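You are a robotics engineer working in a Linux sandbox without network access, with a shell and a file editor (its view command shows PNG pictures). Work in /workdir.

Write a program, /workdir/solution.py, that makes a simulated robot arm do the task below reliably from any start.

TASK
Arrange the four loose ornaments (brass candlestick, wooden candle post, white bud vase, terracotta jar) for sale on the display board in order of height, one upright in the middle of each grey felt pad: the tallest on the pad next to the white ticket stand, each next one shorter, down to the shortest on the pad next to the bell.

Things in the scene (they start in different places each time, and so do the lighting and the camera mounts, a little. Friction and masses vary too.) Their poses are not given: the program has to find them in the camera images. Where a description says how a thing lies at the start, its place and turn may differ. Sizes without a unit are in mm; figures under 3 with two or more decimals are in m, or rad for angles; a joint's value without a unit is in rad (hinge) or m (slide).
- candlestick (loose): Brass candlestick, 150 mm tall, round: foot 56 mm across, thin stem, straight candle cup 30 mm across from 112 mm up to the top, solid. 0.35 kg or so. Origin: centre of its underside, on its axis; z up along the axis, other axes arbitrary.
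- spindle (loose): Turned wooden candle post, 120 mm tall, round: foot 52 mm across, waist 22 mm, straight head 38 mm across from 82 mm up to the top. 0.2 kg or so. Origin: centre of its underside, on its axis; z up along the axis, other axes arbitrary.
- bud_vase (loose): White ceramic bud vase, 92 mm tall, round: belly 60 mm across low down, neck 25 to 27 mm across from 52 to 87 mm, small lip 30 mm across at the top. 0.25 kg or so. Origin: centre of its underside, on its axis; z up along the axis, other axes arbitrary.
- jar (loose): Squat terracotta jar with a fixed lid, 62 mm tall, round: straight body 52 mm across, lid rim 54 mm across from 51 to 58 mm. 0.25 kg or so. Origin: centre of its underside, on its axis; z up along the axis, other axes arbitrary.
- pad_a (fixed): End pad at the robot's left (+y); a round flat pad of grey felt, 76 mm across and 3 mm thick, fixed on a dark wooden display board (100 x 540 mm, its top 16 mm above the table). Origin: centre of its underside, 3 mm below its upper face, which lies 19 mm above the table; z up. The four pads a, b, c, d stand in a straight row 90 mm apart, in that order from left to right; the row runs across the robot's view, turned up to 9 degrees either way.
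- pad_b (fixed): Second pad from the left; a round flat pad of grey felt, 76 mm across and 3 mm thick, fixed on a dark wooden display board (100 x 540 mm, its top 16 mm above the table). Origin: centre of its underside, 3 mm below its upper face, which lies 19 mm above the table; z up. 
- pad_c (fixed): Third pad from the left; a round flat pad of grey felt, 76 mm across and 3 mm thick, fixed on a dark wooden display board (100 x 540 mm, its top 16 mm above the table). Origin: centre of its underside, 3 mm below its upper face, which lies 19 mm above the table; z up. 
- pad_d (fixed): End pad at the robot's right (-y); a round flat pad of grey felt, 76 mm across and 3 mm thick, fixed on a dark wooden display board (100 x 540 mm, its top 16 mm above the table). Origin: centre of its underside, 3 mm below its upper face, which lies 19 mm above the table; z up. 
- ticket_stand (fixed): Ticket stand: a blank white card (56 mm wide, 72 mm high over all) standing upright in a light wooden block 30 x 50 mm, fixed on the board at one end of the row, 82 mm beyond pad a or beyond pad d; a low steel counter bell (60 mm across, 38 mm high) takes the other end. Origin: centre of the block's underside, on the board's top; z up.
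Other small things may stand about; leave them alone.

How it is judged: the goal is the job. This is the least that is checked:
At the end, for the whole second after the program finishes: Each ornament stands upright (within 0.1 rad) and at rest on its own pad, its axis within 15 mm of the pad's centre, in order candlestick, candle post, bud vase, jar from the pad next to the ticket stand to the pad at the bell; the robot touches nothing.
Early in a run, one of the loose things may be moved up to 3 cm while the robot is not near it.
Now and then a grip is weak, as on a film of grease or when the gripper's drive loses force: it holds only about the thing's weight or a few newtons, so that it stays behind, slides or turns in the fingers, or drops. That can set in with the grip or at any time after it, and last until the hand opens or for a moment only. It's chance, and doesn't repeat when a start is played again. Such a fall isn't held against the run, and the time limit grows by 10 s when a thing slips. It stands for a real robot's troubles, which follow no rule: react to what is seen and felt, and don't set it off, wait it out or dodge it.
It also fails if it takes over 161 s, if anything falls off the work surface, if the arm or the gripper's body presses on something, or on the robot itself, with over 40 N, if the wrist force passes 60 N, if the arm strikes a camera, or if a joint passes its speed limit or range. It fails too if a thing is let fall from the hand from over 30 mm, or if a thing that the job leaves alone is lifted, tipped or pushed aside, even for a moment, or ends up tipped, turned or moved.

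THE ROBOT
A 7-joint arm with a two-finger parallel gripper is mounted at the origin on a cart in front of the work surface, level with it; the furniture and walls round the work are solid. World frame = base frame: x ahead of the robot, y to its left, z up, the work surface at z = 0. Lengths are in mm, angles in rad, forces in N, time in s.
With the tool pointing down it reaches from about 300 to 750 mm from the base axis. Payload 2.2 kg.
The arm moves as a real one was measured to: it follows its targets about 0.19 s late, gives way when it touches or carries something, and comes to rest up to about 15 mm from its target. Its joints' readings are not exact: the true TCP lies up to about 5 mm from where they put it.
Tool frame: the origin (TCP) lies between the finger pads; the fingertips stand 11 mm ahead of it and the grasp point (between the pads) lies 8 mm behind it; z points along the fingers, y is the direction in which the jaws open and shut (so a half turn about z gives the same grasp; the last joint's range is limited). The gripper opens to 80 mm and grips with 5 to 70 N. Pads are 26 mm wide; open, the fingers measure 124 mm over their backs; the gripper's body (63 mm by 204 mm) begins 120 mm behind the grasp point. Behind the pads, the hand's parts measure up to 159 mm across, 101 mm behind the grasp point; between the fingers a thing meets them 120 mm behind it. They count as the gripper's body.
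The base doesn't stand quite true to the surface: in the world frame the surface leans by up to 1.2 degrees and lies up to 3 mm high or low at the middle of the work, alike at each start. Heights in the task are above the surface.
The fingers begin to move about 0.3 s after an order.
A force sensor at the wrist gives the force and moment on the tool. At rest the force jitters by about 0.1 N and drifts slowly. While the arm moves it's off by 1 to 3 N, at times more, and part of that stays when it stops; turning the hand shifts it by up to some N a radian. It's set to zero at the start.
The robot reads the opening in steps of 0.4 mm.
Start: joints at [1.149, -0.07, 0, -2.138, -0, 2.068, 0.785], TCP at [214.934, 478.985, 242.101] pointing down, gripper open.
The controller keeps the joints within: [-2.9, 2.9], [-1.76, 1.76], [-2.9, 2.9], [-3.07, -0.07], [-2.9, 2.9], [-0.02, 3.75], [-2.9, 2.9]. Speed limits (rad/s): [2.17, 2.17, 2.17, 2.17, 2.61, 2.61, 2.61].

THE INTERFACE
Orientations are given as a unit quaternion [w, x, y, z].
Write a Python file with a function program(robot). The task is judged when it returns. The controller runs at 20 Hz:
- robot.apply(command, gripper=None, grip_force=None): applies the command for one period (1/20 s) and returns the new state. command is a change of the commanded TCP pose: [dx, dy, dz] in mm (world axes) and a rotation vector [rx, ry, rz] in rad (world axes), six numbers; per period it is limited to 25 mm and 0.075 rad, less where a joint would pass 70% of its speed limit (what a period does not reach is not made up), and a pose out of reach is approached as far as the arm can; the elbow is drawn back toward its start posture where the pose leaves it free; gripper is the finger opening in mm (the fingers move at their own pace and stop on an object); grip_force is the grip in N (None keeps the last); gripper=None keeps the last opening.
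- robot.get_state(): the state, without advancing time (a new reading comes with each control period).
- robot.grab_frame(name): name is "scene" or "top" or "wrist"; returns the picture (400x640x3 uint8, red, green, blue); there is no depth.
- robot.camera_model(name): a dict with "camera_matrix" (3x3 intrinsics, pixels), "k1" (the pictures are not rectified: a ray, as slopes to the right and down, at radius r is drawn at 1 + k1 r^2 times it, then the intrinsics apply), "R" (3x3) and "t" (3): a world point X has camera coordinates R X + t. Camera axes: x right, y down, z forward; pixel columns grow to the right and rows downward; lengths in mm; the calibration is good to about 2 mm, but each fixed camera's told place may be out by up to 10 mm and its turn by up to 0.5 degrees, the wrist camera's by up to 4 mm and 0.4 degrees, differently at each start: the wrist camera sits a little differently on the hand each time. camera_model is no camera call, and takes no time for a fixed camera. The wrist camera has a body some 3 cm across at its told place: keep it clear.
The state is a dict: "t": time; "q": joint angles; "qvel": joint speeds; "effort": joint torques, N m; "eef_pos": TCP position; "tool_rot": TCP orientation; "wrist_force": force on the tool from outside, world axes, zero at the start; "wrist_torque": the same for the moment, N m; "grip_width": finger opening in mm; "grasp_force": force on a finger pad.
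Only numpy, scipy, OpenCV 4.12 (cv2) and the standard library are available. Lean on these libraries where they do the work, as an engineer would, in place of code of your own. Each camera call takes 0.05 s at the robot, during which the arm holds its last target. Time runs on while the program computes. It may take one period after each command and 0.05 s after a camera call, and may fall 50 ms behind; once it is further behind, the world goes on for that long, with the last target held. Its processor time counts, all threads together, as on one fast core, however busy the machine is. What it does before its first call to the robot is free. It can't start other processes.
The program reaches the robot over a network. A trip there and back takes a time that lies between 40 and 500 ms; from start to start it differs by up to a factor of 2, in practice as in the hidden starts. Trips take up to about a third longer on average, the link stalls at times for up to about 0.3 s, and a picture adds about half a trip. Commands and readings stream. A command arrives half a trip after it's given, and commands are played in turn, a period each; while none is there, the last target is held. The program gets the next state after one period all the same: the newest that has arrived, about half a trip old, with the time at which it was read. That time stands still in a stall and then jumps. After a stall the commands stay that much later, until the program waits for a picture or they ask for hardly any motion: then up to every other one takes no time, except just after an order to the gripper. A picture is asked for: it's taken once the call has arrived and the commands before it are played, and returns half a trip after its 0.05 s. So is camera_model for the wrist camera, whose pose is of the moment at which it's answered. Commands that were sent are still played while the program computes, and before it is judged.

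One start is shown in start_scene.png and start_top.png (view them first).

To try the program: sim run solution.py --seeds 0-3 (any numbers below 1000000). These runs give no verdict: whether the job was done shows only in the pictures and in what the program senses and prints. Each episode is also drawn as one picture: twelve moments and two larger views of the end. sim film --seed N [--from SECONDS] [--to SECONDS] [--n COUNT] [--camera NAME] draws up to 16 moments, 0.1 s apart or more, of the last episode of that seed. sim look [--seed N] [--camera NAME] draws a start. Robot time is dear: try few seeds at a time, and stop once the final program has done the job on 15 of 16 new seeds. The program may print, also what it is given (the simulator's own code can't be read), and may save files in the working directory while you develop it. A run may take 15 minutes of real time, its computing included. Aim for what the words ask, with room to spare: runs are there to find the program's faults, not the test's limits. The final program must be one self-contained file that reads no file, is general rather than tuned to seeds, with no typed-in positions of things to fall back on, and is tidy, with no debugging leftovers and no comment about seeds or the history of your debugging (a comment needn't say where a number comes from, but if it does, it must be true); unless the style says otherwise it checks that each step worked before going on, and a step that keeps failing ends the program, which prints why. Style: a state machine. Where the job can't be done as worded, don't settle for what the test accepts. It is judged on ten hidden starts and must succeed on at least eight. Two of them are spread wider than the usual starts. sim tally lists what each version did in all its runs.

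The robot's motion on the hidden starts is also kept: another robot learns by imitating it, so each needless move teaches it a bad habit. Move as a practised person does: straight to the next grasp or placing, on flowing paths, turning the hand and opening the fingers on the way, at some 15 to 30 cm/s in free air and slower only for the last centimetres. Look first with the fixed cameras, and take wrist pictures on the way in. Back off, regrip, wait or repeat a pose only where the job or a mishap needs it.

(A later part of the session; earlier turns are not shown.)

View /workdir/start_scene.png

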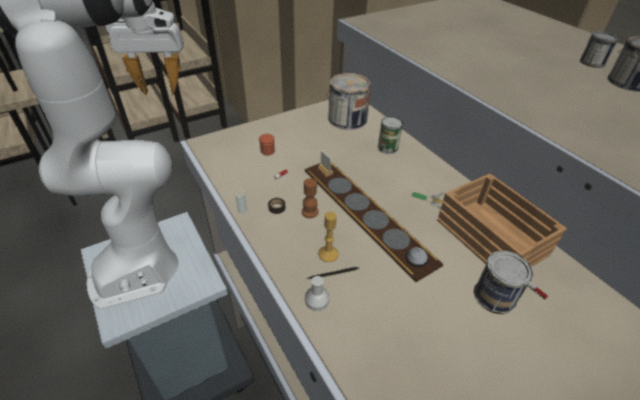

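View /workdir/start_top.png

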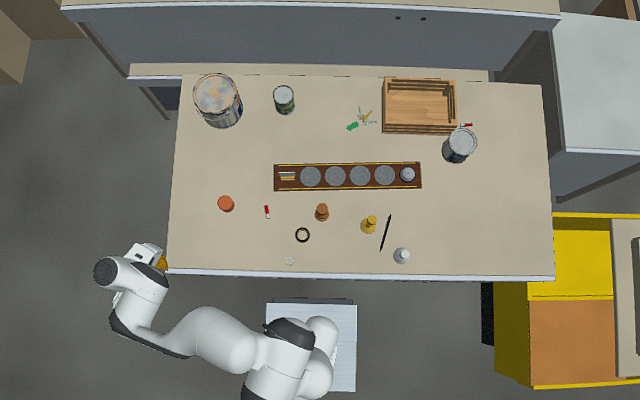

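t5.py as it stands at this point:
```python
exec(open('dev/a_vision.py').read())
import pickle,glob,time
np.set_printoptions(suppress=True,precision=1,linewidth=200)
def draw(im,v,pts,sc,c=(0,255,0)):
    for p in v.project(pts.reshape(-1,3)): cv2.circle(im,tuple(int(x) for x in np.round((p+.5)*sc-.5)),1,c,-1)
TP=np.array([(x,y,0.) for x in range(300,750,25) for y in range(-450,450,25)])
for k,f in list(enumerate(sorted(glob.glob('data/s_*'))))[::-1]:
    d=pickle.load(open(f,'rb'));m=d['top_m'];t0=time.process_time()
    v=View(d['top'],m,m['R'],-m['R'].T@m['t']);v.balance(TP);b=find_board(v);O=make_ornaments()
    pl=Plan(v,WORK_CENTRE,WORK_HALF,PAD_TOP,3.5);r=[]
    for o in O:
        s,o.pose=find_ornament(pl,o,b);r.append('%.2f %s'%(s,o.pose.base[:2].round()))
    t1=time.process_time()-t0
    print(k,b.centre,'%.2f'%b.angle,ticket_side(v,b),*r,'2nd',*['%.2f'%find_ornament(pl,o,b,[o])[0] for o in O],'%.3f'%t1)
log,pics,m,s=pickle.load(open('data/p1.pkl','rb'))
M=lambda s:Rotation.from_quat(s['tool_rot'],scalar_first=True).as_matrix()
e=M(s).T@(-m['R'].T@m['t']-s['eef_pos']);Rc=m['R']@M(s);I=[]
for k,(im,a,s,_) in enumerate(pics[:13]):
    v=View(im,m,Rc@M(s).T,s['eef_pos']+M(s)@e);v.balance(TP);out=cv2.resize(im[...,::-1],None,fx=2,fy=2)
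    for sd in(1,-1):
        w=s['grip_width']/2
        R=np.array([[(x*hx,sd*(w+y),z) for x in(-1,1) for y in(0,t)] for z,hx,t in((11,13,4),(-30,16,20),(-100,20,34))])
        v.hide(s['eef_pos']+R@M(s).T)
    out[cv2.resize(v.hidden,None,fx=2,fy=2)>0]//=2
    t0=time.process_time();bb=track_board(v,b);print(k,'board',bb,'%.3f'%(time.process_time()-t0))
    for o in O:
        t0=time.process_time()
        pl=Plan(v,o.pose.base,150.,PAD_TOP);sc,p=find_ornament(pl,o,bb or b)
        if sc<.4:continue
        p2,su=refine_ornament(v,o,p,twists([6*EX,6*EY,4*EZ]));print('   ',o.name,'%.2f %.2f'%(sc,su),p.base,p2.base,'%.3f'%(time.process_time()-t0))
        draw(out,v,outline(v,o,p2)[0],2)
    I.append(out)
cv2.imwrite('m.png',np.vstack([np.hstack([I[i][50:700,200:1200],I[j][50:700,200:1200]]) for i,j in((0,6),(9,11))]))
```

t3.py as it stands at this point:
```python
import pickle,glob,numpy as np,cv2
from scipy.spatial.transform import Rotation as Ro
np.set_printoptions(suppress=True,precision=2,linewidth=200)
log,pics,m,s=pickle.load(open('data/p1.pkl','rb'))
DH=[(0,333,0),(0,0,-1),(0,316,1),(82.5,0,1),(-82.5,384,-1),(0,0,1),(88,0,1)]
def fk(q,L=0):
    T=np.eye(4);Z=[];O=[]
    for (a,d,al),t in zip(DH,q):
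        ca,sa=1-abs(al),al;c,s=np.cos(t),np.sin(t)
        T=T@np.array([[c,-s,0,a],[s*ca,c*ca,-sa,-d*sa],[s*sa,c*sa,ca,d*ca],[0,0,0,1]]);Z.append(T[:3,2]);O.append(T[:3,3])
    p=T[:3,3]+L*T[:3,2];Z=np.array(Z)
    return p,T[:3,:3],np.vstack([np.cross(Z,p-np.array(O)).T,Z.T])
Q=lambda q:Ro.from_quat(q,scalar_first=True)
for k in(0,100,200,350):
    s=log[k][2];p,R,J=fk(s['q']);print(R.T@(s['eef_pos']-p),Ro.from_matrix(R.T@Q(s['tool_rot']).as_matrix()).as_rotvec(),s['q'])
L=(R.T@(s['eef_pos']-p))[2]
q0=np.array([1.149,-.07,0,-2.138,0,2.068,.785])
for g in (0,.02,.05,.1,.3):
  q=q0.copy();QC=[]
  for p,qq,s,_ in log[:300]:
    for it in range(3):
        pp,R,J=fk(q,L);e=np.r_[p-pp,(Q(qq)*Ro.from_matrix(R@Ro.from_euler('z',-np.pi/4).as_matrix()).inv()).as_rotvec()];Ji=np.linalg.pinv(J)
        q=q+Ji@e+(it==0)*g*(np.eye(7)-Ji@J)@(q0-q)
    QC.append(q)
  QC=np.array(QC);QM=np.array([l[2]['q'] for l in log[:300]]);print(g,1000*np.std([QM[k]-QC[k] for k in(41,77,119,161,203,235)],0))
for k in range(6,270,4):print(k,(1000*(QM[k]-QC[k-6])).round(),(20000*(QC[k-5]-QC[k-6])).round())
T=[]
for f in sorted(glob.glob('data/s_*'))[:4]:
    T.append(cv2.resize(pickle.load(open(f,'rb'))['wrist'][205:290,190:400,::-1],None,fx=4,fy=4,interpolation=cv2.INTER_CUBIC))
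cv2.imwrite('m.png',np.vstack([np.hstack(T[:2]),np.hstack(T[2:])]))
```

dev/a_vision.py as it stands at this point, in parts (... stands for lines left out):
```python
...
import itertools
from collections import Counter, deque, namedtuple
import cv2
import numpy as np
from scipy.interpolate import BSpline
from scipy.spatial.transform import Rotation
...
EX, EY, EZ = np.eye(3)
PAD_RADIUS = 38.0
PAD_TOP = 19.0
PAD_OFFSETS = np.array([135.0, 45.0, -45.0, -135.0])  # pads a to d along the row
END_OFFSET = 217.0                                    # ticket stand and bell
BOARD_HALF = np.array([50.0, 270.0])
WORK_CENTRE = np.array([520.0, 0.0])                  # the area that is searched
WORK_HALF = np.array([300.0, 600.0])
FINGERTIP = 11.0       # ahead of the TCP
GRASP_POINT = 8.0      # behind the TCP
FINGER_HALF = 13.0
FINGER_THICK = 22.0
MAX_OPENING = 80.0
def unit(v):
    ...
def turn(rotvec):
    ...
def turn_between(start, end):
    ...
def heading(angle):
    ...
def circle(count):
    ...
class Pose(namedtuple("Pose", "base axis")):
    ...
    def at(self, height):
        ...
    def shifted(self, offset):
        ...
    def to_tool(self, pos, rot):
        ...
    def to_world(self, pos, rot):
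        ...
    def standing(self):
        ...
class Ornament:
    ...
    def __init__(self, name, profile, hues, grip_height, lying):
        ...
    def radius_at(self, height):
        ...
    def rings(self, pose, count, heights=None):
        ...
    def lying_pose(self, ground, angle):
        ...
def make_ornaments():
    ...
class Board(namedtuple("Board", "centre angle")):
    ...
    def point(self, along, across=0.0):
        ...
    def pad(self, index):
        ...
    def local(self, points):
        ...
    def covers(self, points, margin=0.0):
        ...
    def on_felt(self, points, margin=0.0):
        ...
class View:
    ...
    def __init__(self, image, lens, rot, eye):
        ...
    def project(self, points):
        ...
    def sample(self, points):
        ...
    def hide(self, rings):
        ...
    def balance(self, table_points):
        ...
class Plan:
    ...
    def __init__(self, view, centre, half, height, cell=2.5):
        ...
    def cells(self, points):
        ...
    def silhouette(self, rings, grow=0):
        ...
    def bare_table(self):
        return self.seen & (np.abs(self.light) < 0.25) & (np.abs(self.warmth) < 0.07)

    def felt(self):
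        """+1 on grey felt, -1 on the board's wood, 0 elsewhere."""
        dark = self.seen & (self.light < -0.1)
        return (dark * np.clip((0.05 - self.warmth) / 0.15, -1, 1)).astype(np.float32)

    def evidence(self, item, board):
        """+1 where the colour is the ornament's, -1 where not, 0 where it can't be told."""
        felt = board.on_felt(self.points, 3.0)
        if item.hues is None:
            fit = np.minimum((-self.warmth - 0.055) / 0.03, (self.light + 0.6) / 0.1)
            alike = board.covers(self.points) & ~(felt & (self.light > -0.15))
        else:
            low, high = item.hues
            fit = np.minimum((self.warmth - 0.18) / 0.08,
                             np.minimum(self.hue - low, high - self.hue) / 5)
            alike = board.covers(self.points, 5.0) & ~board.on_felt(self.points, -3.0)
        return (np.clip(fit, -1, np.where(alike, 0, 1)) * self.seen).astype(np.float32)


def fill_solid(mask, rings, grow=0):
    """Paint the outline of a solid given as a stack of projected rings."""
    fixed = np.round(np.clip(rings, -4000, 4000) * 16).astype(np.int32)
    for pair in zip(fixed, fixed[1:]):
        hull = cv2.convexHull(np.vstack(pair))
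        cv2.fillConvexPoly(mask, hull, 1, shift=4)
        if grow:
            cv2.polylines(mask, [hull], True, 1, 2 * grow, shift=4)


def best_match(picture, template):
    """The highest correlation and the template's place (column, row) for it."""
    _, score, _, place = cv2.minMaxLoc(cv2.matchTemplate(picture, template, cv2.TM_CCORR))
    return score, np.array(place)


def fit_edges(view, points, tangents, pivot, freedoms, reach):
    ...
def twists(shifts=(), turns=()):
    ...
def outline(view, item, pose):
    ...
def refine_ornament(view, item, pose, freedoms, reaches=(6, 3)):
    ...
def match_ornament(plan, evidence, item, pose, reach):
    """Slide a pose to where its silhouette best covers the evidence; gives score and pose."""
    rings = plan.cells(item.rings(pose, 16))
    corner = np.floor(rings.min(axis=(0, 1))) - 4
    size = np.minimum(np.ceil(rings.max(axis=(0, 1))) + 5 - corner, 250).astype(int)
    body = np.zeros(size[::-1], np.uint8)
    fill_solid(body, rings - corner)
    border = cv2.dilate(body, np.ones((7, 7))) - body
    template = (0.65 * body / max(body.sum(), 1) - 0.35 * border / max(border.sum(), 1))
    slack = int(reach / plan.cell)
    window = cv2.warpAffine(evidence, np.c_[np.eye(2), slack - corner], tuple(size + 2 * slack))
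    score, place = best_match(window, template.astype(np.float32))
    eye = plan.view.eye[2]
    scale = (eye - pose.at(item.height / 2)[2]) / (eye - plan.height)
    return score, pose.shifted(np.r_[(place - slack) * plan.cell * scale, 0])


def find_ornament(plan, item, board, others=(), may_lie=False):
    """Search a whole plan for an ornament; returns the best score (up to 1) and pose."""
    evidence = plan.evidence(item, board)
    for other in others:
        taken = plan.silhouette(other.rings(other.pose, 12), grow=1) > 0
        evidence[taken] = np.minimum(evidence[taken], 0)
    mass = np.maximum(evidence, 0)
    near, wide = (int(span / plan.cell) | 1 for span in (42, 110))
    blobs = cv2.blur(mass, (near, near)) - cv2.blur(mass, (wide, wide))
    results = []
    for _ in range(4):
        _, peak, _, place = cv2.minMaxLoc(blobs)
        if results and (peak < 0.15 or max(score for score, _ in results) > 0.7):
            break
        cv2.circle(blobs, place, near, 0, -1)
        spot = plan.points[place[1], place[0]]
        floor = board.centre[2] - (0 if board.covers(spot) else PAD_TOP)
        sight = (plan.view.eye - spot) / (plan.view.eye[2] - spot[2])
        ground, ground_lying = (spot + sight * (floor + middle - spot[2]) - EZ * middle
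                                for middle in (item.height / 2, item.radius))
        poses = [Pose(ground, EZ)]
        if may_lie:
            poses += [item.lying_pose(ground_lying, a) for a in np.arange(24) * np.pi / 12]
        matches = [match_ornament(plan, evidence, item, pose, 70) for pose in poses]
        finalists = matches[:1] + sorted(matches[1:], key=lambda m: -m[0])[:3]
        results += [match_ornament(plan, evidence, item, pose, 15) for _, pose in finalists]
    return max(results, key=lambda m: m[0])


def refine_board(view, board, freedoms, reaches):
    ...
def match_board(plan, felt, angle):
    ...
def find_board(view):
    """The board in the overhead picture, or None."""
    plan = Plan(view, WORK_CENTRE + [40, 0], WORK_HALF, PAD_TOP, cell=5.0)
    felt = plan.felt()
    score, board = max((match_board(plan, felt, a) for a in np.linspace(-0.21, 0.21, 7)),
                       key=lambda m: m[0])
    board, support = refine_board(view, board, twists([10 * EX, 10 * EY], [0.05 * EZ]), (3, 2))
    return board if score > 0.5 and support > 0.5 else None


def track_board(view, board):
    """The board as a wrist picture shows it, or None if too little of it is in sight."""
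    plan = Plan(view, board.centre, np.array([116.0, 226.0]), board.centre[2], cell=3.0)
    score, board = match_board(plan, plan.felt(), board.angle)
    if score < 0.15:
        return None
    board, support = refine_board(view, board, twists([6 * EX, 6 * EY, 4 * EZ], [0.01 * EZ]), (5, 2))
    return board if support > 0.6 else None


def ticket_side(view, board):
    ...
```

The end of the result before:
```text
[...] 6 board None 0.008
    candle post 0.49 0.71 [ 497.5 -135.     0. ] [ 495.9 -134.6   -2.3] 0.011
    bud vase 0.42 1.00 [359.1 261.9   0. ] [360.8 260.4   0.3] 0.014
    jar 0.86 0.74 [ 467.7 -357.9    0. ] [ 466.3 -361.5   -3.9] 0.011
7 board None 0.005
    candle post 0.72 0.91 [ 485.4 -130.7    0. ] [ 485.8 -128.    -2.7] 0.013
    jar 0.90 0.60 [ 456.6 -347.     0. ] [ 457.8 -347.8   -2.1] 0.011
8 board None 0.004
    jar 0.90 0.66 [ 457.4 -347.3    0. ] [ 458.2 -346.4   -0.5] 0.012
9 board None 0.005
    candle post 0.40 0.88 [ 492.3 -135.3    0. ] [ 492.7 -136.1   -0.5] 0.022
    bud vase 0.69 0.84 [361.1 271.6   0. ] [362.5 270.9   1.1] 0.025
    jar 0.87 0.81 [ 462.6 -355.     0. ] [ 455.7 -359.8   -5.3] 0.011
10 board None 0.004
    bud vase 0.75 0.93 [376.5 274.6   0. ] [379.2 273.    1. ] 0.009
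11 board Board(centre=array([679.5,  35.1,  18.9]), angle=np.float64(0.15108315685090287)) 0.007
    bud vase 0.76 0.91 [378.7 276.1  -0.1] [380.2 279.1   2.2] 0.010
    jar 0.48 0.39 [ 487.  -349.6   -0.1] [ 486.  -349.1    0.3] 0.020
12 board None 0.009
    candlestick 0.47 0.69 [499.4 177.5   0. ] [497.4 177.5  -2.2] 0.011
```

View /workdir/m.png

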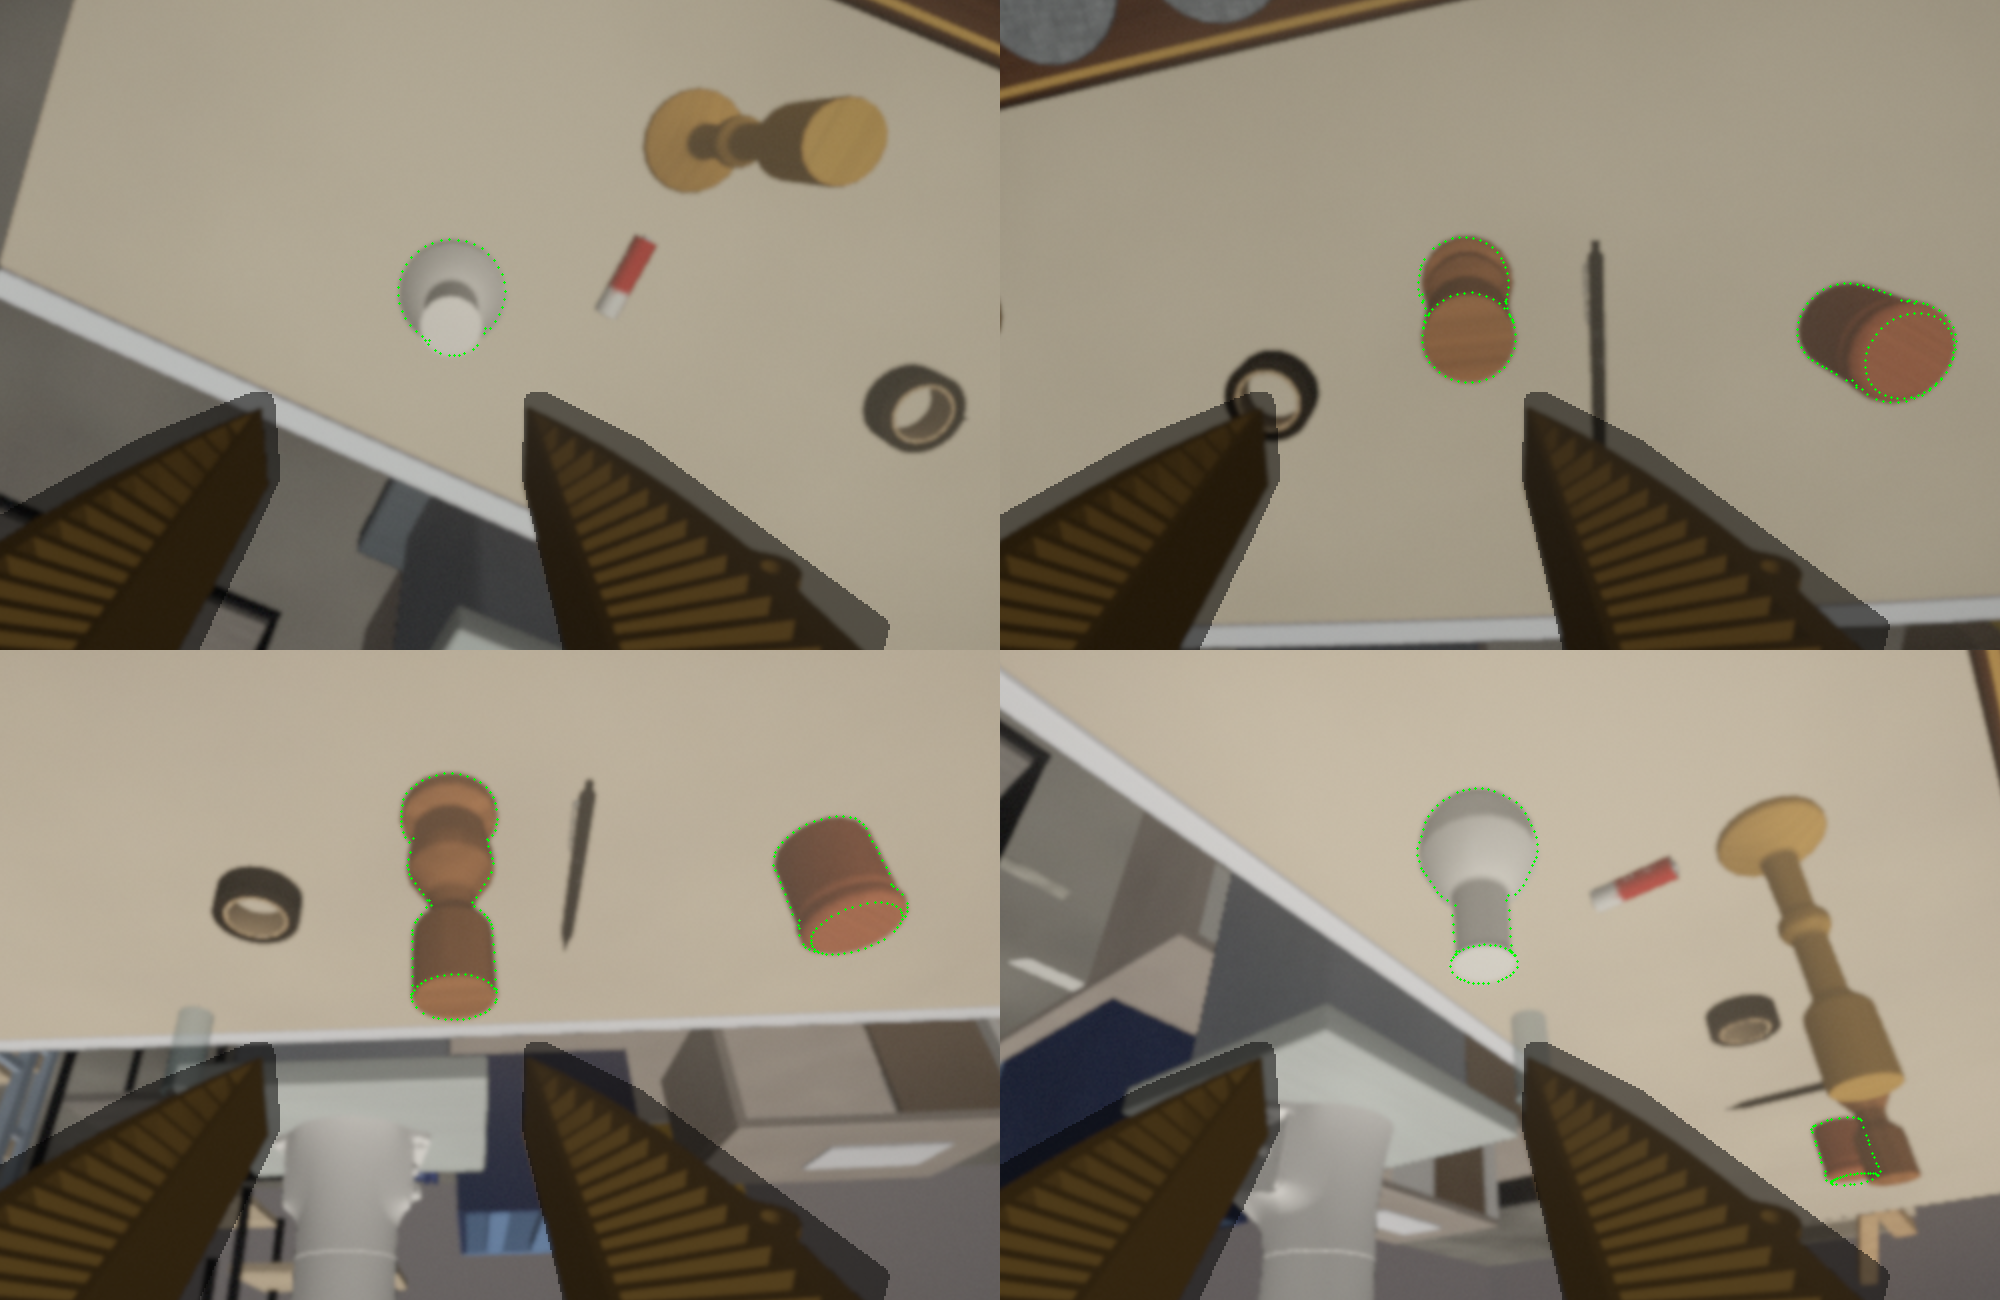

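```bash
cd /workdir; cat > t6.py <<'E'
exec(open('dev/a_vision.py').read())
import pickle,glob,time
from scipy.optimize import least_squares
np.set_printoptions(suppress=True,precision=2,linewidth=200)
TP=np.array([(x,y,0.) for x in range(300,750,25) for y in range(-450,450,25)])
VP={17:(425,300),9:(335,240),4:(440,125)};T=[]
for k,f in list(enumerate(sorted(glob.glob('data/s_*'))))[::-1]:
    d=pickle.load(open(f,'rb'));V={}
    for n in('top','scene','wrist'):
        m=d[n+'_m'];V[n]=View(d[n],m,m['R'],-m['R'].T@m['t'])
        if n=='wrist':V[n].hidden[225:]=1
        V[n].balance(TP);V[n].hidden[:]=0
    v=V['top'];b=find_board(v);O=make_ornaments();pl=Plan(v,WORK_CENTRE,WORK_HALF,PAD_TOP,3.5);r=[]
    for o in O:
        s,o.pose=find_ornament(pl,o,b)
        if o.hues is None:
            if k in VP:o.pose=Pose(np.r_[VP[k],0.],EZ)
            t=[]
            for n in('top','scene'):
                p=Plan(V[n],o.pose.base,70.,40,1.);t+=[np.clip(128-p.warmth*500,0,255),np.clip(128+p.light*300,0,255)]
            T.append(np.hstack(t))
        else:
            o.hues=(5,105)
            for n in('top','scene','wrist'):
                p=Plan(V[n],o.pose.base,100.,o.height/2);s,q=match_ornament(p,p.evidence(o,b),o,o.pose,30)
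                K=(p.silhouette(o.rings(q,16))>0)&(p.warmth>.2)
                if s>.65:r.append('%s/%s %s'%(o.name[-4:],n[0],np.percentile(p.hue[K],[15,50,85]).round().astype(int)))
    print(k,*r)
cv2.imwrite('m.png',np.vstack([np.hstack(T[i:i+3]) for i in range(0,24,3)]))
log,pics,m,s=pickle.load(open('data/p1.pkl','rb'))
M=lambda s:Rotation.from_quat(s['tool_rot'],scalar_first=True).as_matrix()
e=M(s).T@(-m['R'].T@m['t']-s['eef_pos']);Rc=m['R']@M(s);obs=[]
for k in(0,2,4,6,7,8,9,10,11):
    im,a,s,_=pics[k]
    v=View(im,m,Rc@M(s).T,s['eef_pos']+M(s)@e)
    for sd in(1,-1):
        w=s['grip_width']/2
        v.hide(s['eef_pos']+np.array([[(x*hx,sd*(w+y),z) for x in(-1,1) for y in(0,t)] for z,hx,t in((11,13,4),(-30,16,20),(-100,20,34))])@M(s).T)
    v.balance(TP);bb=track_board(v,b)
    if bb and k<10:obs+=[(k,4+i,0,v.project(bb.pad(i))) for i in range(4)]
    for i,o in enumerate(O):
        p=Plan(v,o.pose.base,200.,o.height/2);sc,q=match_ornament(p,p.evidence(o,b),o,o.pose.shifted([8,-15,0]),30);sc,q=match_ornament(p,p.evidence(o,b),o,q,10)
        q,su=refine_ornament(v,o,q,twists([6*EX,6*EY,4*EZ],[.03*EX,.03*EY]))
        if sc>.6 and su>.6:
            K=(p.silhouette(o.rings(q,16))>0);print(k,o.name,'%.2f %.2f'%(sc,su),q.base,q.axis*1000,np.percentile(p.hue[K],[15,50,85]),np.percentile(p.warmth[K],[15,50,85]))
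            obs+=[(k,i,h,v.project(q.at(h))) for h in(10,o.height)]
exec(''.join(open('t3.py').readlines()[4:12]))
X0=np.array([o.pose.base for o in O]+[b.pad(i) for i in range(4)])
def res(x):
    r=[]
    for k,i,h,uv in obs:
        p,R,_=fk(pics[k][2]['q']+x[:7],301.3);R=R@turn(-EZ*np.pi/4)
        v=View(im,m,Rc@turn(x[10:13]).T@R.T,p+R@(e+x[7:10]));X=X0[i]+np.r_[x[16+2*i:18+2*i],h+x[13]+x[14:16]@(X0[i][:2]-[520,0])]
        r+=list((v.project(X)-uv)/.5)
    return np.r_[r,x[:7]/.03,x[7:10]/3,x[10:13]/.005,x[13]/3,x[14:16]/.02,x[16:]/15]
x=least_squares(res,np.zeros(32),x_scale='jac');print(x.fun[:2*len(obs)].std()/2,res(np.zeros(32))[:2*len(obs)].std()/2);x=x.x;print(x[:7]*1000,x[7:10],x[10:13]*1000,x[13],x[14:16]*1000,x[16:])
E
OMP_NUM_THREADS=1 python3 t6.py
```

View /workdir/m.png

```text
23 tick/t [75 79 80] tick/s [63 68 71] post/t [42 49 53] post/s [27 33 37] jar/t [28 35 39] jar/s [18 22 26]
22 tick/t [75 79 81] tick/s [65 68 71] post/t [49 56 59] post/s [34 40 44] jar/t [24 31 34] jar/s [12 17 20]
21 tick/t [71 75 76] tick/s [65 69 70] post/t [39 44 47] post/s [36 41 45] post/w [47 50 52] jar/t [21 24 27] jar/s [17 20 23] jar/w [26 29 31]
20 tick/t [72 77 78] tick/s [64 68 70] post/t [47 54 57] post/s [37 42 46] jar/t [27 32 35] jar/s [19 24 28] jar/w [31 35 37]
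19 tick/t [70 75 76] tick/s [62 66 68] post/t [43 48 53] post/s [35 38 41] post/w [40 43 46] jar/t [24 31 34] jar/s [18 21 24] jar/w [24 28 30]
18 tick/t [74 79 80] tick/s [62 67 70] post/t [48 55 59] post/s [34 40 43] post/w [47 51 53] jar/t [23 29 33] jar/s [12 16 19]
17 tick/t [66 72 74] tick/s [56 61 66] post/t [41 47 52] post/s [32 38 43] jar/t [25 29 32] jar/s [16 20 23]
16 tick/t [68 74 75] tick/s [64 68 70] post/t [38 44 47] post/s [35 40 44] post/w [40 44 48] jar/t [19 23 26] jar/s [17 20 22]
15 tick/t [76 80 81] tick/s [67 71 74] post/t [45 51 54] post/s [33 39 43] jar/t [28 35 38] jar/s [18 24 27]
14 tick/t [75 78 80] tick/s [64 68 70] post/t [46 53 57] post/s [31 37 41] post/w [40 44 46] jar/t [25 34 37] jar/s [12 17 20]
13 tick/t [72 76 78] tick/s [60 70 72] post/t [40 46 50] post/s [36 42 47] jar/t [24 28 31] jar/s [18 23 27]
12 tick/t [72 75 77] tick/s [63 67 69] post/t [46 52 56] jar/t [29 36 39] jar/s [18 22 26]
11 tick/t [72 76 78] tick/s [63 67 69] post/t [38 46 51] post/s [32 35 38] jar/t [23 29 31] jar/s [16 19 22]
10 tick/t [74 78 80] tick/s [65 70 72] post/t [47 54 58] post/s [36 42 47] jar/t [25 33 36] jar/s [16 21 24]
9 tick/t [71 78 80] post/t [45 54 58] post/s [30 36 41] jar/t [32 37 41] jar/s [17 22 25]
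8 tick/t [76 79 80] post/t [47 56 59] post/s [39 44 48] jar/t [29 33 36] jar/s [18 23 26]
7 tick/t [78 80 81] tick/s [67 71 73] post/t [48 54 57] post/s [32 38 42] jar/t [29 36 39] jar/s [16 21 24] jar/w [28 32 34]
6 tick/t [72 76 78] tick/s [66 71 73] post/t [42 48 52] post/s [37 42 46] jar/t [21 26 29] jar/s [15 19 22] jar/w [26 30 31]
5 tick/t [73 78 79] tick/s [63 68 71] post/t [44 52 55] post/s [32 37 41] post/w [45 48 51] jar/t [23 28 32] jar/s [14 18 20]
4 tick/t [76 79 80] tick/w [71 74 77] post/t [49 55 59] post/s [39 45 48] jar/t [31 38 41] jar/s [24 28 30]
3 tick/t [73 77 78] tick/s [65 69 72] tick/w [71 73 75] post/t [46 54 57] post/s [39 44 48] jar/t [29 36 39] jar/s [21 25 28]
2 tick/t [72 77 78] tick/s [64 68 70] post/t [46 55 59] post/s [38 44 49] post/w [50 53 67] jar/t [27 34 36] jar/s [19 23 26]
1 tick/t [75 79 80] tick/s [66 69 72] post/t [42 50 54] post/s [30 36 40] post/w [43 47 48] jar/t [28 34 37] jar/s [17 22 24]
0 tick/t [66 72 75] tick/s [59 63 65] post/t [38 47 52] post/s [32 36 39] jar/t [22 33 37] jar/s [18 22 24]
0 candlestick 0.86 0.96 [517.   196.79  -3.83] [-15.2    4.88 999.87] [58.59 63.05 69.4 ] [0.27 0.41 0.49]
0 bud vase 0.69 1.00 [379.18 276.4    0.9 ] [ -7.23  13.05 999.89] [-118.67 -113.55 -110.67] [-0.09 -0.08 -0.05]
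2 candlestick 0.88 0.97 [509.57 191.53  -6.11] [-17.67  15.68 999.72] [58.34 63.85 68.27] [0.32 0.49 0.52]
2 candle post 0.75 0.89 [ 513.99 -142.34   -0.12] [-16.17  11.03 999.81] [32.01 36.35 41.29] [0.23 0.32 0.52]
6 candle post 0.89 0.95 [ 496.61 -136.87   -2.57] [ -7.05  20.8  999.76] [34.7  39.8  42.99] [0.27 0.43 0.49]
6 jar 0.84 0.83 [ 466.92 -361.01   -1.05] [  5.94  50.51 998.71] [20.95 24.5  26.74] [0.24 0.42 0.51]
7 candle post 0.89 0.88 [ 485.78 -127.61   -4.8 ] [ -3.04  21.54 999.76] [36.68 41.59 44.45] [0.46 0.67 0.7 ]
7 jar 0.90 0.66 [ 457.58 -348.37   -1.14] [ 11.45   9.35 999.89] [21.23 24.25 26.24] [0.32 0.52 0.54]
8 jar 0.92 0.66 [ 457.92 -346.87    0.63] [ 17.35   6.51 999.83] [22.8  26.18 28.03] [0.35 0.56 0.59]
9 candle post 0.88 0.86 [ 492.38 -136.1    -1.27] [-10.07   0.55 999.95] [34.79 38.33 40.63] [0.26 0.39 0.47]
9 bud vase 0.71 0.88 [360.89 271.54   0.43] [  6.21  10.84 999.92] [-127.89 -124.18 -119.02] [-0.11 -0.09 -0.05]
9 jar 0.85 0.80 [ 455.55 -360.17   -5.21] [  5.54  14.46 999.88] [21.96 24.28 26.33] [0.26 0.38 0.48]
10 candlestick 0.84 0.90 [497.97 175.75  -5.19] [-30.92  -6.74 999.5 ] [60.26 63.9  67.95] [0.25 0.42 0.48]
10 bud vase 0.74 0.93 [378.36 273.8   -0.51] [-17.15  -3.78 999.85] [-127.29 -123.14 -119.58] [-0.11 -0.09 -0.07]
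11 candlestick 0.62 0.94 [506.24 175.    -3.03] [  0.48 -21.25 999.77] [59.94 62.4  65.3 ] [0.21 0.36 0.4 ]
11 bud vase 0.76 0.85 [379.58 277.81  -0.29] [-10.35 -16.49 999.81] [-128.73 -123.68 -119.95] [-0.1  -0.08 -0.06]
2.431627450205554 14.667950726175045
[ 41.32  27.43 -30.6   11.9   40.5   -0.8   22.67] [-12.11   3.15  -7.87] [-1.78 10.21 -0.52] 0.40247864257475324 [1.98 5.89] [ -7.29 -11.37   2.16  -4.    -4.33  -4.27   3.43  -4.7   -2.42  -2.43  -1.23  -2.24  -0.13  -1.36   0.88   0.18]
[ WARN:0@3.436] global loadsave.cpp:1063 imwrite_ Unsupported depth image for selected encoder is fallbacked to CV_8U.
```

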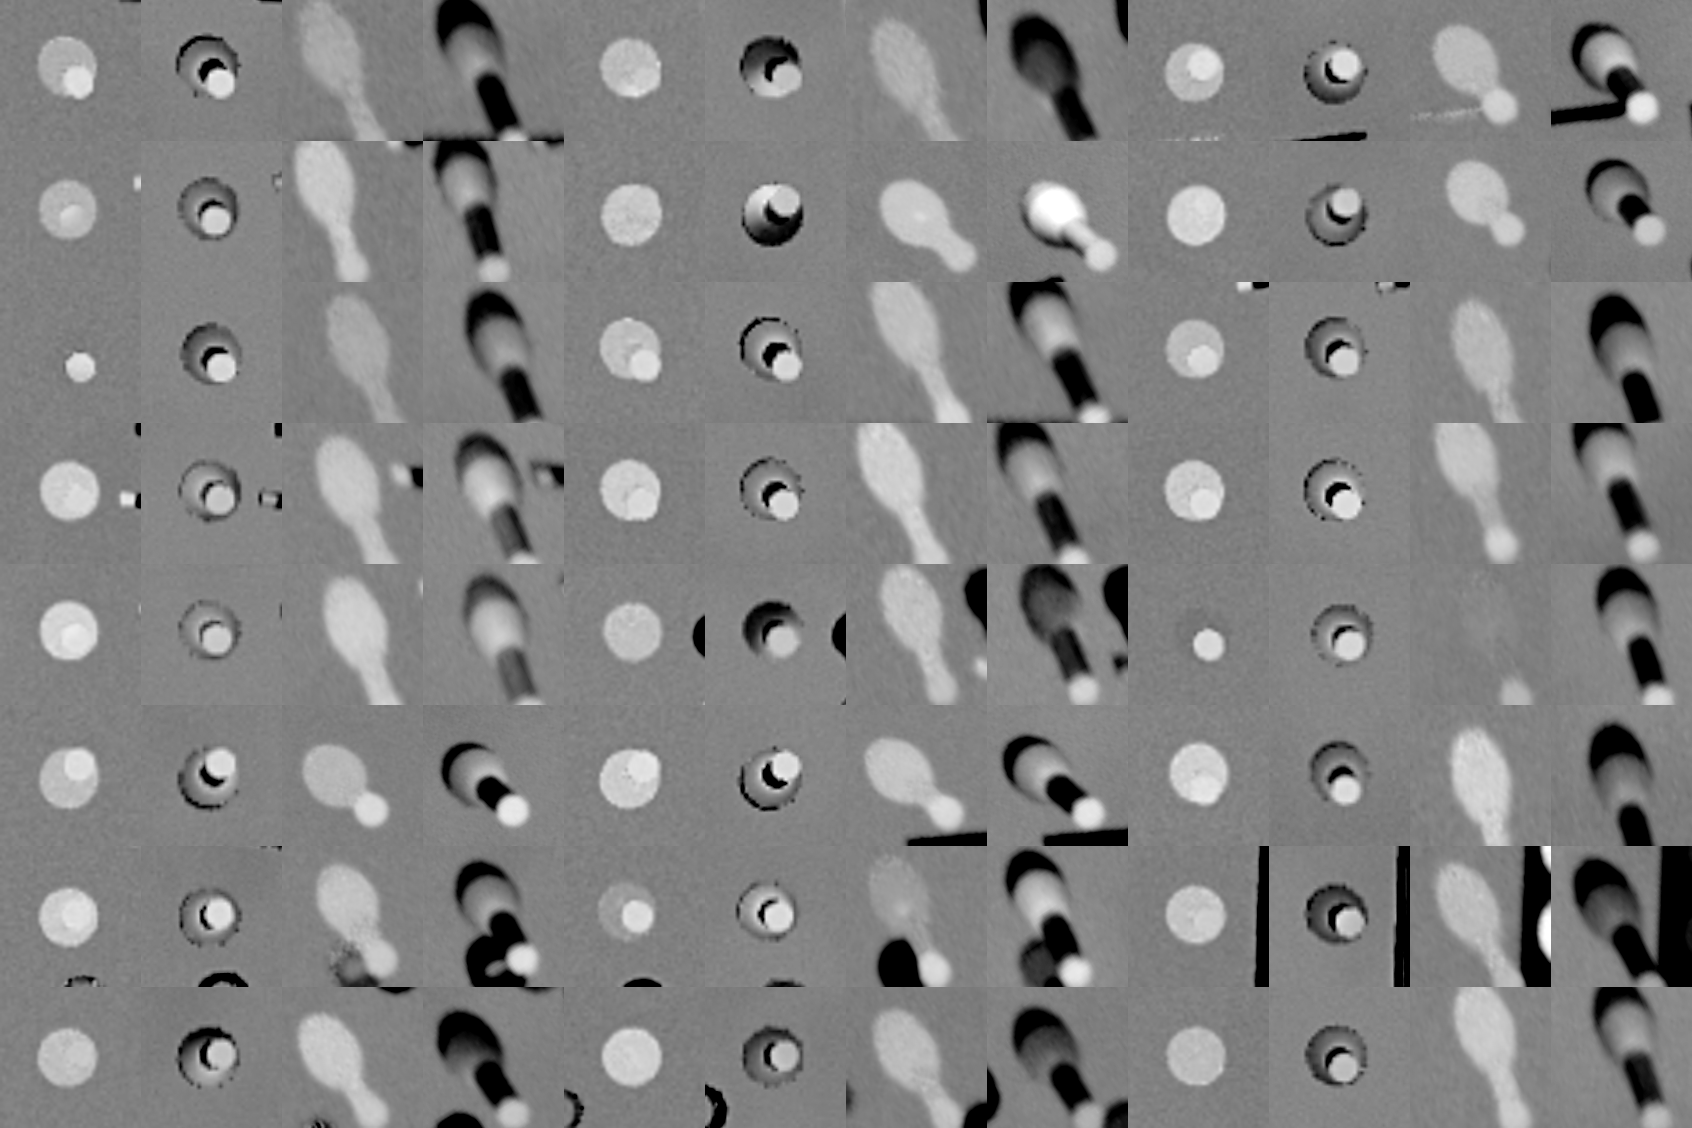

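```bash
cd /workdir; cat >> t6.py <<'E'
obs=[o for o in obs if not(o[1]==0 and o[0]>4)]
for use in (np.ones(7),np.r_[np.zeros(6),1]):
    x=least_squares(lambda x:res(np.r_[x[:7]*use,x[7:]]),np.zeros(32),x_scale='jac');print('R',x.fun[:2*len(obs)].std()/2);x=x.x;print('R',x[:7]*1000*use,x[7:10],x[10:13]*1000,x[13],x[14:16]*1000,x[16:])
# timing of the pictures taken in motion
for k in(1,3,5):
  im,a,s,_=pics[k];T=s['t']-a['t']
  from scipy.interpolate import CubicHermiteSpline as H
  q=H([a['t'],s['t']],[a['q'],s['q']],[a['qvel'],s['qvel']])
  for back in(0,.05,.1,.15,.2):
    p,R,_=fk(q(s['t']-back)+x[:7]*use,301.3);R=R@turn(-EZ*np.pi/4);v=View(im,m,Rc@turn(x[10:13]).T@R.T,p+R@(e+x[7:10]));v.hidden[225:]=1;v.balance(TP)
    if k==1:
        o=O[0];pl=Plan(v,o.pose.base,200.,75);sc,qq=match_ornament(pl,pl.evidence(o,b),o,o.pose,50);sc,qq=match_ornament(pl,pl.evidence(o,b),o,qq,20);qq,su=refine_ornament(v,o,qq,twists([6*EX,6*EY,4*EZ],[.03*EX,.03*EY]));print('R',k,back,qq.base[:2]-X0[0][:2]-x[16:18])
    else:
        bb=track_board(v,b);print('R',k,back,bb and bb.pad(1)[:2]-X0[5][:2]-x[26:28])
E
OMP_NUM_THREADS=1 python3 t6.py 2>&1| grep -E '^R|Error'
```

```text
R 0.47752870443858514
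R [21.72 -3.18 -5.96 -1.22 19.5  -9.75 30.48] [ 1.81  0.44 -1.51] [-0.3   3.56  0.81] 3.305764460442072 [ 0.07 -6.84] [ 3.34 -4.61 10.59 -5.    1.88 -3.66 14.1  -3.77  6.16 -0.47  7.96 -1.2   9.63 -1.   11.17  0.12]
R 1.102704308265794
R [ 0.   -0.    0.   -0.    0.   -0.   38.87] [ 5.37 -0.46 -1.4 ] [ 12.13 -11.73   1.38] 3.2698996589089235 [  3.85 -17.14] [ 11.23 -12.66  10.95 -15.85  10.82  -9.76  11.07 -12.84  12.55 -11.6   12.97 -12.91  13.24 -12.97  13.35 -11.79]
R 1 0 [ 23.19 -17.76]
R 1 0.05 [13.04 -9.93]
R 1 0.1 [ 2.14 -2.06]
R 1 0.15 [-8.89  5.63]
R 1 0.2 [-19.47  12.84]
R 3 0 [ 14.79 -23.52]
R 3 0.05 [  7.95 -12.59]
R 3 0.1 [ 0.87 -1.23]
R 3 0.15 [-6.23 10.16]
R 3 0.2 [-13.12  21.17]
R 5 0 [-23.04 -27.16]
R 5 0.05 [-13.96 -16.71]
R 5 0.1 [-4.64 -5.38]
R 5 0.15 [4.53 6.29]
R 5 0.2 [13.22 17.72]
```

```bash
cd /workdir; python3 - <<'E'
s=open('dev/a_vision.py').read()
def rep(a,b):
    global s
    assert s.count(a)==1,a
    s=s.replace(a,b)
def between(a,b,new):
    global s
    i=s.index(a);j=s.index(b,i);s=s[:i]+new+s[j:]
rep("(62, 100)","(54, 100)");rep("(36, 66)","(28, 64)");rep("(8, 43)","(8, 43)")
between("    def evidence(self","def fill_solid",'''    def evidence(self, item, board):
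        """+1 where the colour is the ornament's, -1 where not, 0 where it can't be told.

        There are two layers, for the body and for the top face: the white body may be
        close to the table in colour, but its top face is always brighter and cooler.
        """
        if item.hues is None:
            plain = (self.bare_table() + 1e-3).astype(np.float32)
            span = (int(200 / self.cell),) * 2
            light = self.light - cv2.blur(self.light * plain, span) / cv2.blur(plain, span)
            cool = (-self.warmth - 0.045) / 0.025
            body = np.minimum.reduce([np.maximum(cool, (np.abs(light) - 0.045) / 0.025),
                                      (0.12 - self.warmth) / 0.04, (light + 0.8) / 0.1])
            top = np.minimum(cool, (light - 0.04) / 0.04)
            alike = board.covers(self.points, 5.0) & (light < -0.12)
        else:
            low, high = item.hues
            body = top = np.minimum((self.warmth - 0.16) / 0.06,
                                    np.minimum(self.hue - low, high - self.hue) / 5)
            alike = board.covers(self.points, 5.0) & ~board.on_felt(self.points, -3.0)
        limit = np.where(alike, 0, 1)
        return np.dstack([np.clip(fit, -1, limit) * self.seen for fit in (body, top)]).astype(np.float32)


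''')
between("    template = (0.65","    slack =",'''    top = np.zeros_like(body)
    if pose.standing:
        fill_solid(top, rings[[-1, -1]] - corner)
    body, border, top = (mask / max(mask.sum(), 1) for mask in (body, border, top))
    template = np.dstack([(0.65 - 0.25 * top.sum()) * body - 0.35 * border, 0.25 * top])
''')
rep("mass = np.maximum(evidence, 0)","mass = np.maximum(evidence[..., 0], 0)")
rep("for _ in range(4):\n        _, peak","for _ in range(6):\n        _, peak")
rep("results) > 0.7)","results) > 0.8)")
rep("    score, board = match_board(plan, plan.felt(), board.angle)\n","""    felt = plan.felt()
    score, board = max((match_board(plan, felt, board.angle + a) for a in (-0.05, 0.0, 0.05)),
                       key=lambda m: m[0])
""")
rep("[0.01 * EZ]), (5, 2))","[0.02 * EZ]), (5, 2))")
open('dev/a_vision.py','w').write(s)
E
sed -i 's/    for o in O:\n        s,o.pose/XX/' t5.py; python3 - <<'E'
s=open('/workdir/t5.py').read()
s=s.replace("    for o in O:\n        s,o.pose=find_ornament(pl,o,b);","    for o in [O[3],O[0],O[1],O[2]]:\n        s,o.pose=find_ornament(pl,o,b,[x for x in O if x.pose]);").replace("b,[o])[0]","b,O)[0]")
open('/workdir/t5.py','w').write(s)
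E
OMP_NUM_THREADS=1 python3 t5.py | head -24
cat > t7.py <<'E'
exec(open('dev/a_vision.py').read())
import pickle,glob
np.set_printoptions(suppress=True,precision=1,linewidth=200)
M=lambda s:Rotation.from_quat(s['tool_rot'],scalar_first=True).as_matrix()
X=[];T=[]
for f in sorted(glob.glob('data/s_*')):
    d=pickle.load(open(f,'rb'));s=d['s'];m=d['wrist_m'];e0=e=M(s).T@(-m['R'].T@m['t']-s['eef_pos']);Rc=m['R']@M(s)
    P=[];D=[]
    for sd in(1,-1):
        c=np.array([(13,8,-5),(13,.5,11),(13,0,11),(-13,0,11),(-13,0,-15)])*1.;c[:,1]=sd*(c[:,1]+s['grip_width']/2)
        for i in(0,2,3):P+=list(np.linspace(c[i],c[i+1],12)[2:-2]);D+=[c[i+1]-c[i]]*8
    P=np.array(P);D=np.array(D)
    for r in(14,4):
        v=View(d['wrist'],m,Rc,e);tw,su=fit_edges(v,P,D,np.zeros(3),twists(3*np.eye(3)),r);e=e-tw[:3]
    X.append(np.r_[e-e0,su*10]);v.eye=e
    o=cv2.resize(d['wrist'][...,::-1],None,fx=4,fy=4)
    for p in v.project(P):cv2.circle(o,tuple(int(x) for x in np.round((p+.5)*4-.5)),2,(0,255,0),-1)
    T.append(o[860:1260,740:1620])
print(np.array(X),np.mean(X,0),np.std(X,0))
cv2.imwrite('m.png',np.vstack([np.hstack(T[:2]),np.hstack(T[2:4])]))
E
python3 t7.py
```

View /workdir/m.png

```text
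23 [618.4  57.2  19. ] 0.04 -1 0.89 [507.  90.] 0.93 [479. -95.] 0.89 [ 331. -338.] 0.79 [505. 389.] 2nd 0.37 0.23 0.45 -0.04 0.094
22 [659.5 -43.   19. ] -0.12 1 0.91 [396. 146.] 0.94 [ 509. -108.] 0.92 [ 430. -253.] 0.83 [556. 241.] 2nd 0.38 0.04 0.37 0.08 0.090
21 [620.  102.5  19. ] -0.13 1 0.90 [455.  80.] 0.96 [482. -31.] 0.89 [348. 376.] 0.85 [ 439. -217.] 2nd 0.38 0.26 0.41 0.07 0.056
20 [540.2 144.   19. ] -0.13 1 0.93 [427. 149.] 0.92 [ 529. -186.] 0.91 [ 385. -318.] 0.79 [353. 279.] 2nd 0.39 0.31 0.38 0.07 0.079
19 [ 671.3 -121.2   19. ] 0.01 1 0.92 [320. 327.] 0.93 [ 557. -135.] 0.90 [396. 205.] 0.83 [ 505. -348.] 2nd 0.37 0.26 0.31 0.07 0.058
18 [653.2  74.6  19. ] -0.13 -1 0.91 [ 493. -247.] 0.93 [539. 159.] 0.86 [460. 249.] 0.79 [ 383. -334.] 2nd 0.37 0.06 0.38 0.06 0.083
17 [629.8  36.   19. ] -0.04 -1 0.94 [417.  73.] 0.92 [ 438. -159.] 0.85 [ 461. -246.] 0.70 [429. 303.] 2nd 0.34 0.40 0.34 0.07 0.081
16 [661.2 -71.6  19. ] -0.13 1 0.88 [ 392. -306.] 0.92 [ 488. -248.] 0.87 [437. 147.] 0.83 [549. 389.] 2nd 0.40 0.30 0.41 0.07 0.068
15 [673.9 -66.8  19. ] -0.04 1 0.90 [ 399. -386.] 0.97 [ 508. -190.] 0.91 [559.  61.] 0.78 [380. 293.] 2nd 0.40 0.09 0.46 -0.20 0.077
14 [ 557.6 -108.5   19. ] 0.12 1 0.91 [ 330. -327.] 0.95 [ 434. -186.] 0.89 [460. 379.] 0.80 [408. 210.] 2nd 0.42 0.19 0.36 0.07 0.080
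13 [684.7  15.3  19. ] -0.07 1 0.89 [ 500. -202.] 0.93 [547.  44.] 0.86 [464. -38.] 0.86 [525. 344.] 2nd 0.39 0.17 0.28 -0.01 0.064
12 [669.   15.6  19. ] -0.10 -1 0.85 [535. 205.] 0.95 [ 309. -315.] 0.90 [529. -38.] 0.85 [466. 334.] 2nd 0.39 0.32 0.36 0.07 0.064
11 [646.3  13.   19. ] -0.11 -1 0.89 [ 448. -125.] 0.93 [424. 105.] 0.87 [ 396. -362.] 0.81 [360. 224.] 2nd 0.38 0.37 0.40 0.03 0.073
10 [600.   83.8  19. ] -0.14 -1 0.89 [ 302. -292.] 0.91 [451.  14.] 0.88 [450. 202.] 0.84 [359. 196.] 2nd 0.37 0.48 0.28 0.07 0.065
9 [674.2 -46.2  19. ] 0.09 1 0.79 [ 445. -323.] 0.88 [542. 102.] 0.93 [464.  21.] 0.66 [339. 241.] 2nd 0.40 0.36 0.35 0.00 0.077
8 [642.3  13.2  19. ] 0.08 -1 0.89 [ 427. -118.] 0.95 [495. 298.] 0.88 [440.  24.] 0.87 [ 442. -376.] 2nd 0.38 0.32 0.41 0.07 0.064
7 [647.7  35.6  19. ] -0.08 1 0.88 [459. 212.] 0.92 [536.  44.] 0.87 [ 522. -164.] 0.82 [ 560. -310.] 2nd 0.38 0.21 0.44 0.07 0.063
6 [683.9 -30.4  19. ] -0.03 1 0.88 [486. 195.] 0.91 [560.  13.] 0.87 [ 471. -202.] 0.83 [332. 399.] 2nd 0.39 0.36 0.43 0.06 0.052
5 [682.1 -25.7  19. ] -0.13 -1 0.89 [ 500. -268.] 0.91 [553.  37.] 0.88 [393. 185.] 0.89 [418. -76.] 2nd 0.40 0.50 0.38 0.09 0.068
4 [662.4  29.9  19. ] -0.07 -1 0.78 [ 518. -170.] 0.93 [454. 220.] 0.89 [ 395. -321.] 0.79 [435. 121.] 2nd 0.38 0.21 0.38 0.07 0.092
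3 [639.7  71.8  19. ] 0.03 -1 0.90 [469. -21.] 0.95 [401. 193.] 0.88 [ 502. -383.] 0.76 [522. 172.] 2nd 0.37 0.32 0.47 0.33 0.073
2 [ 661.5 -120.8   19. ] -0.12 1 0.92 [ 545. -195.] 0.91 [482. 156.] 0.88 [331. 311.] 0.78 [501. -79.] 2nd 0.39 0.23 0.42 0.07 0.067
1 [667.8 -65.8  19. ] -0.15 1 0.92 [ 441. -170.] 0.93 [580.  82.] 0.89 [464. 403.] 0.79 [484. -20.] 2nd 0.39 0.37 0.43 0.06 0.081
0 [659.3  40.   19. ] 0.13 1 0.89 [ 452. -334.] 0.89 [499. 210.] 0.90 [ 488. -116.] 0.75 [363. 289.] 2nd 0.35 0.18 0.33 0.09 0.078
[[ 2.3  1.6  1.  10. ]
 [ 2.7 -2.2  2.  10. ]
 [ 3.4 -1.7  0.1 10. ]
 [ 0.4 -1.1  2.5 10. ]
 [-2.3 -2.1 -0.6 10. ]
 [-0.  -1.2 -2.4 10. ]
 [ 0.7 -2.3  4.   9.8]
 [ 0.9 -0.2  1.8 10. ]
 [ 0.5 -2.7  1.1 10. ]
 [ 1.6  0.2  1.2 10. ]
 [ 3.5 -2.5 -0.7 10. ]
 [ 2.8  1.5 -0.9 10. ]
 [-0.8 -0.7  3.4 10. ]
 [ 0.5 -3.3  1.9 10. ]
 [ 2.3 -1.9  0.7 10. ]
 [ 2.8 -0.5  2.2 10. ]
 [ 0.3  2.6  2.9 10. ]
 [-1.9 -0.5  3.  10. ]
 [ 2.7 -1.6  3.2 10. ]
 [ 0.7 -1.2  1.9 10. ]
 [ 1.3  1.   0.3 10. ]
 [-0.7 -1.5  1.7 10. ]
 [ 1.4 -1.5  3.6 10. ]
 [ 1.9 -1.8 -0.4 10. ]] [ 1.1 -1.   1.4 10. ] [1.5 1.5 1.6 0. ]
```

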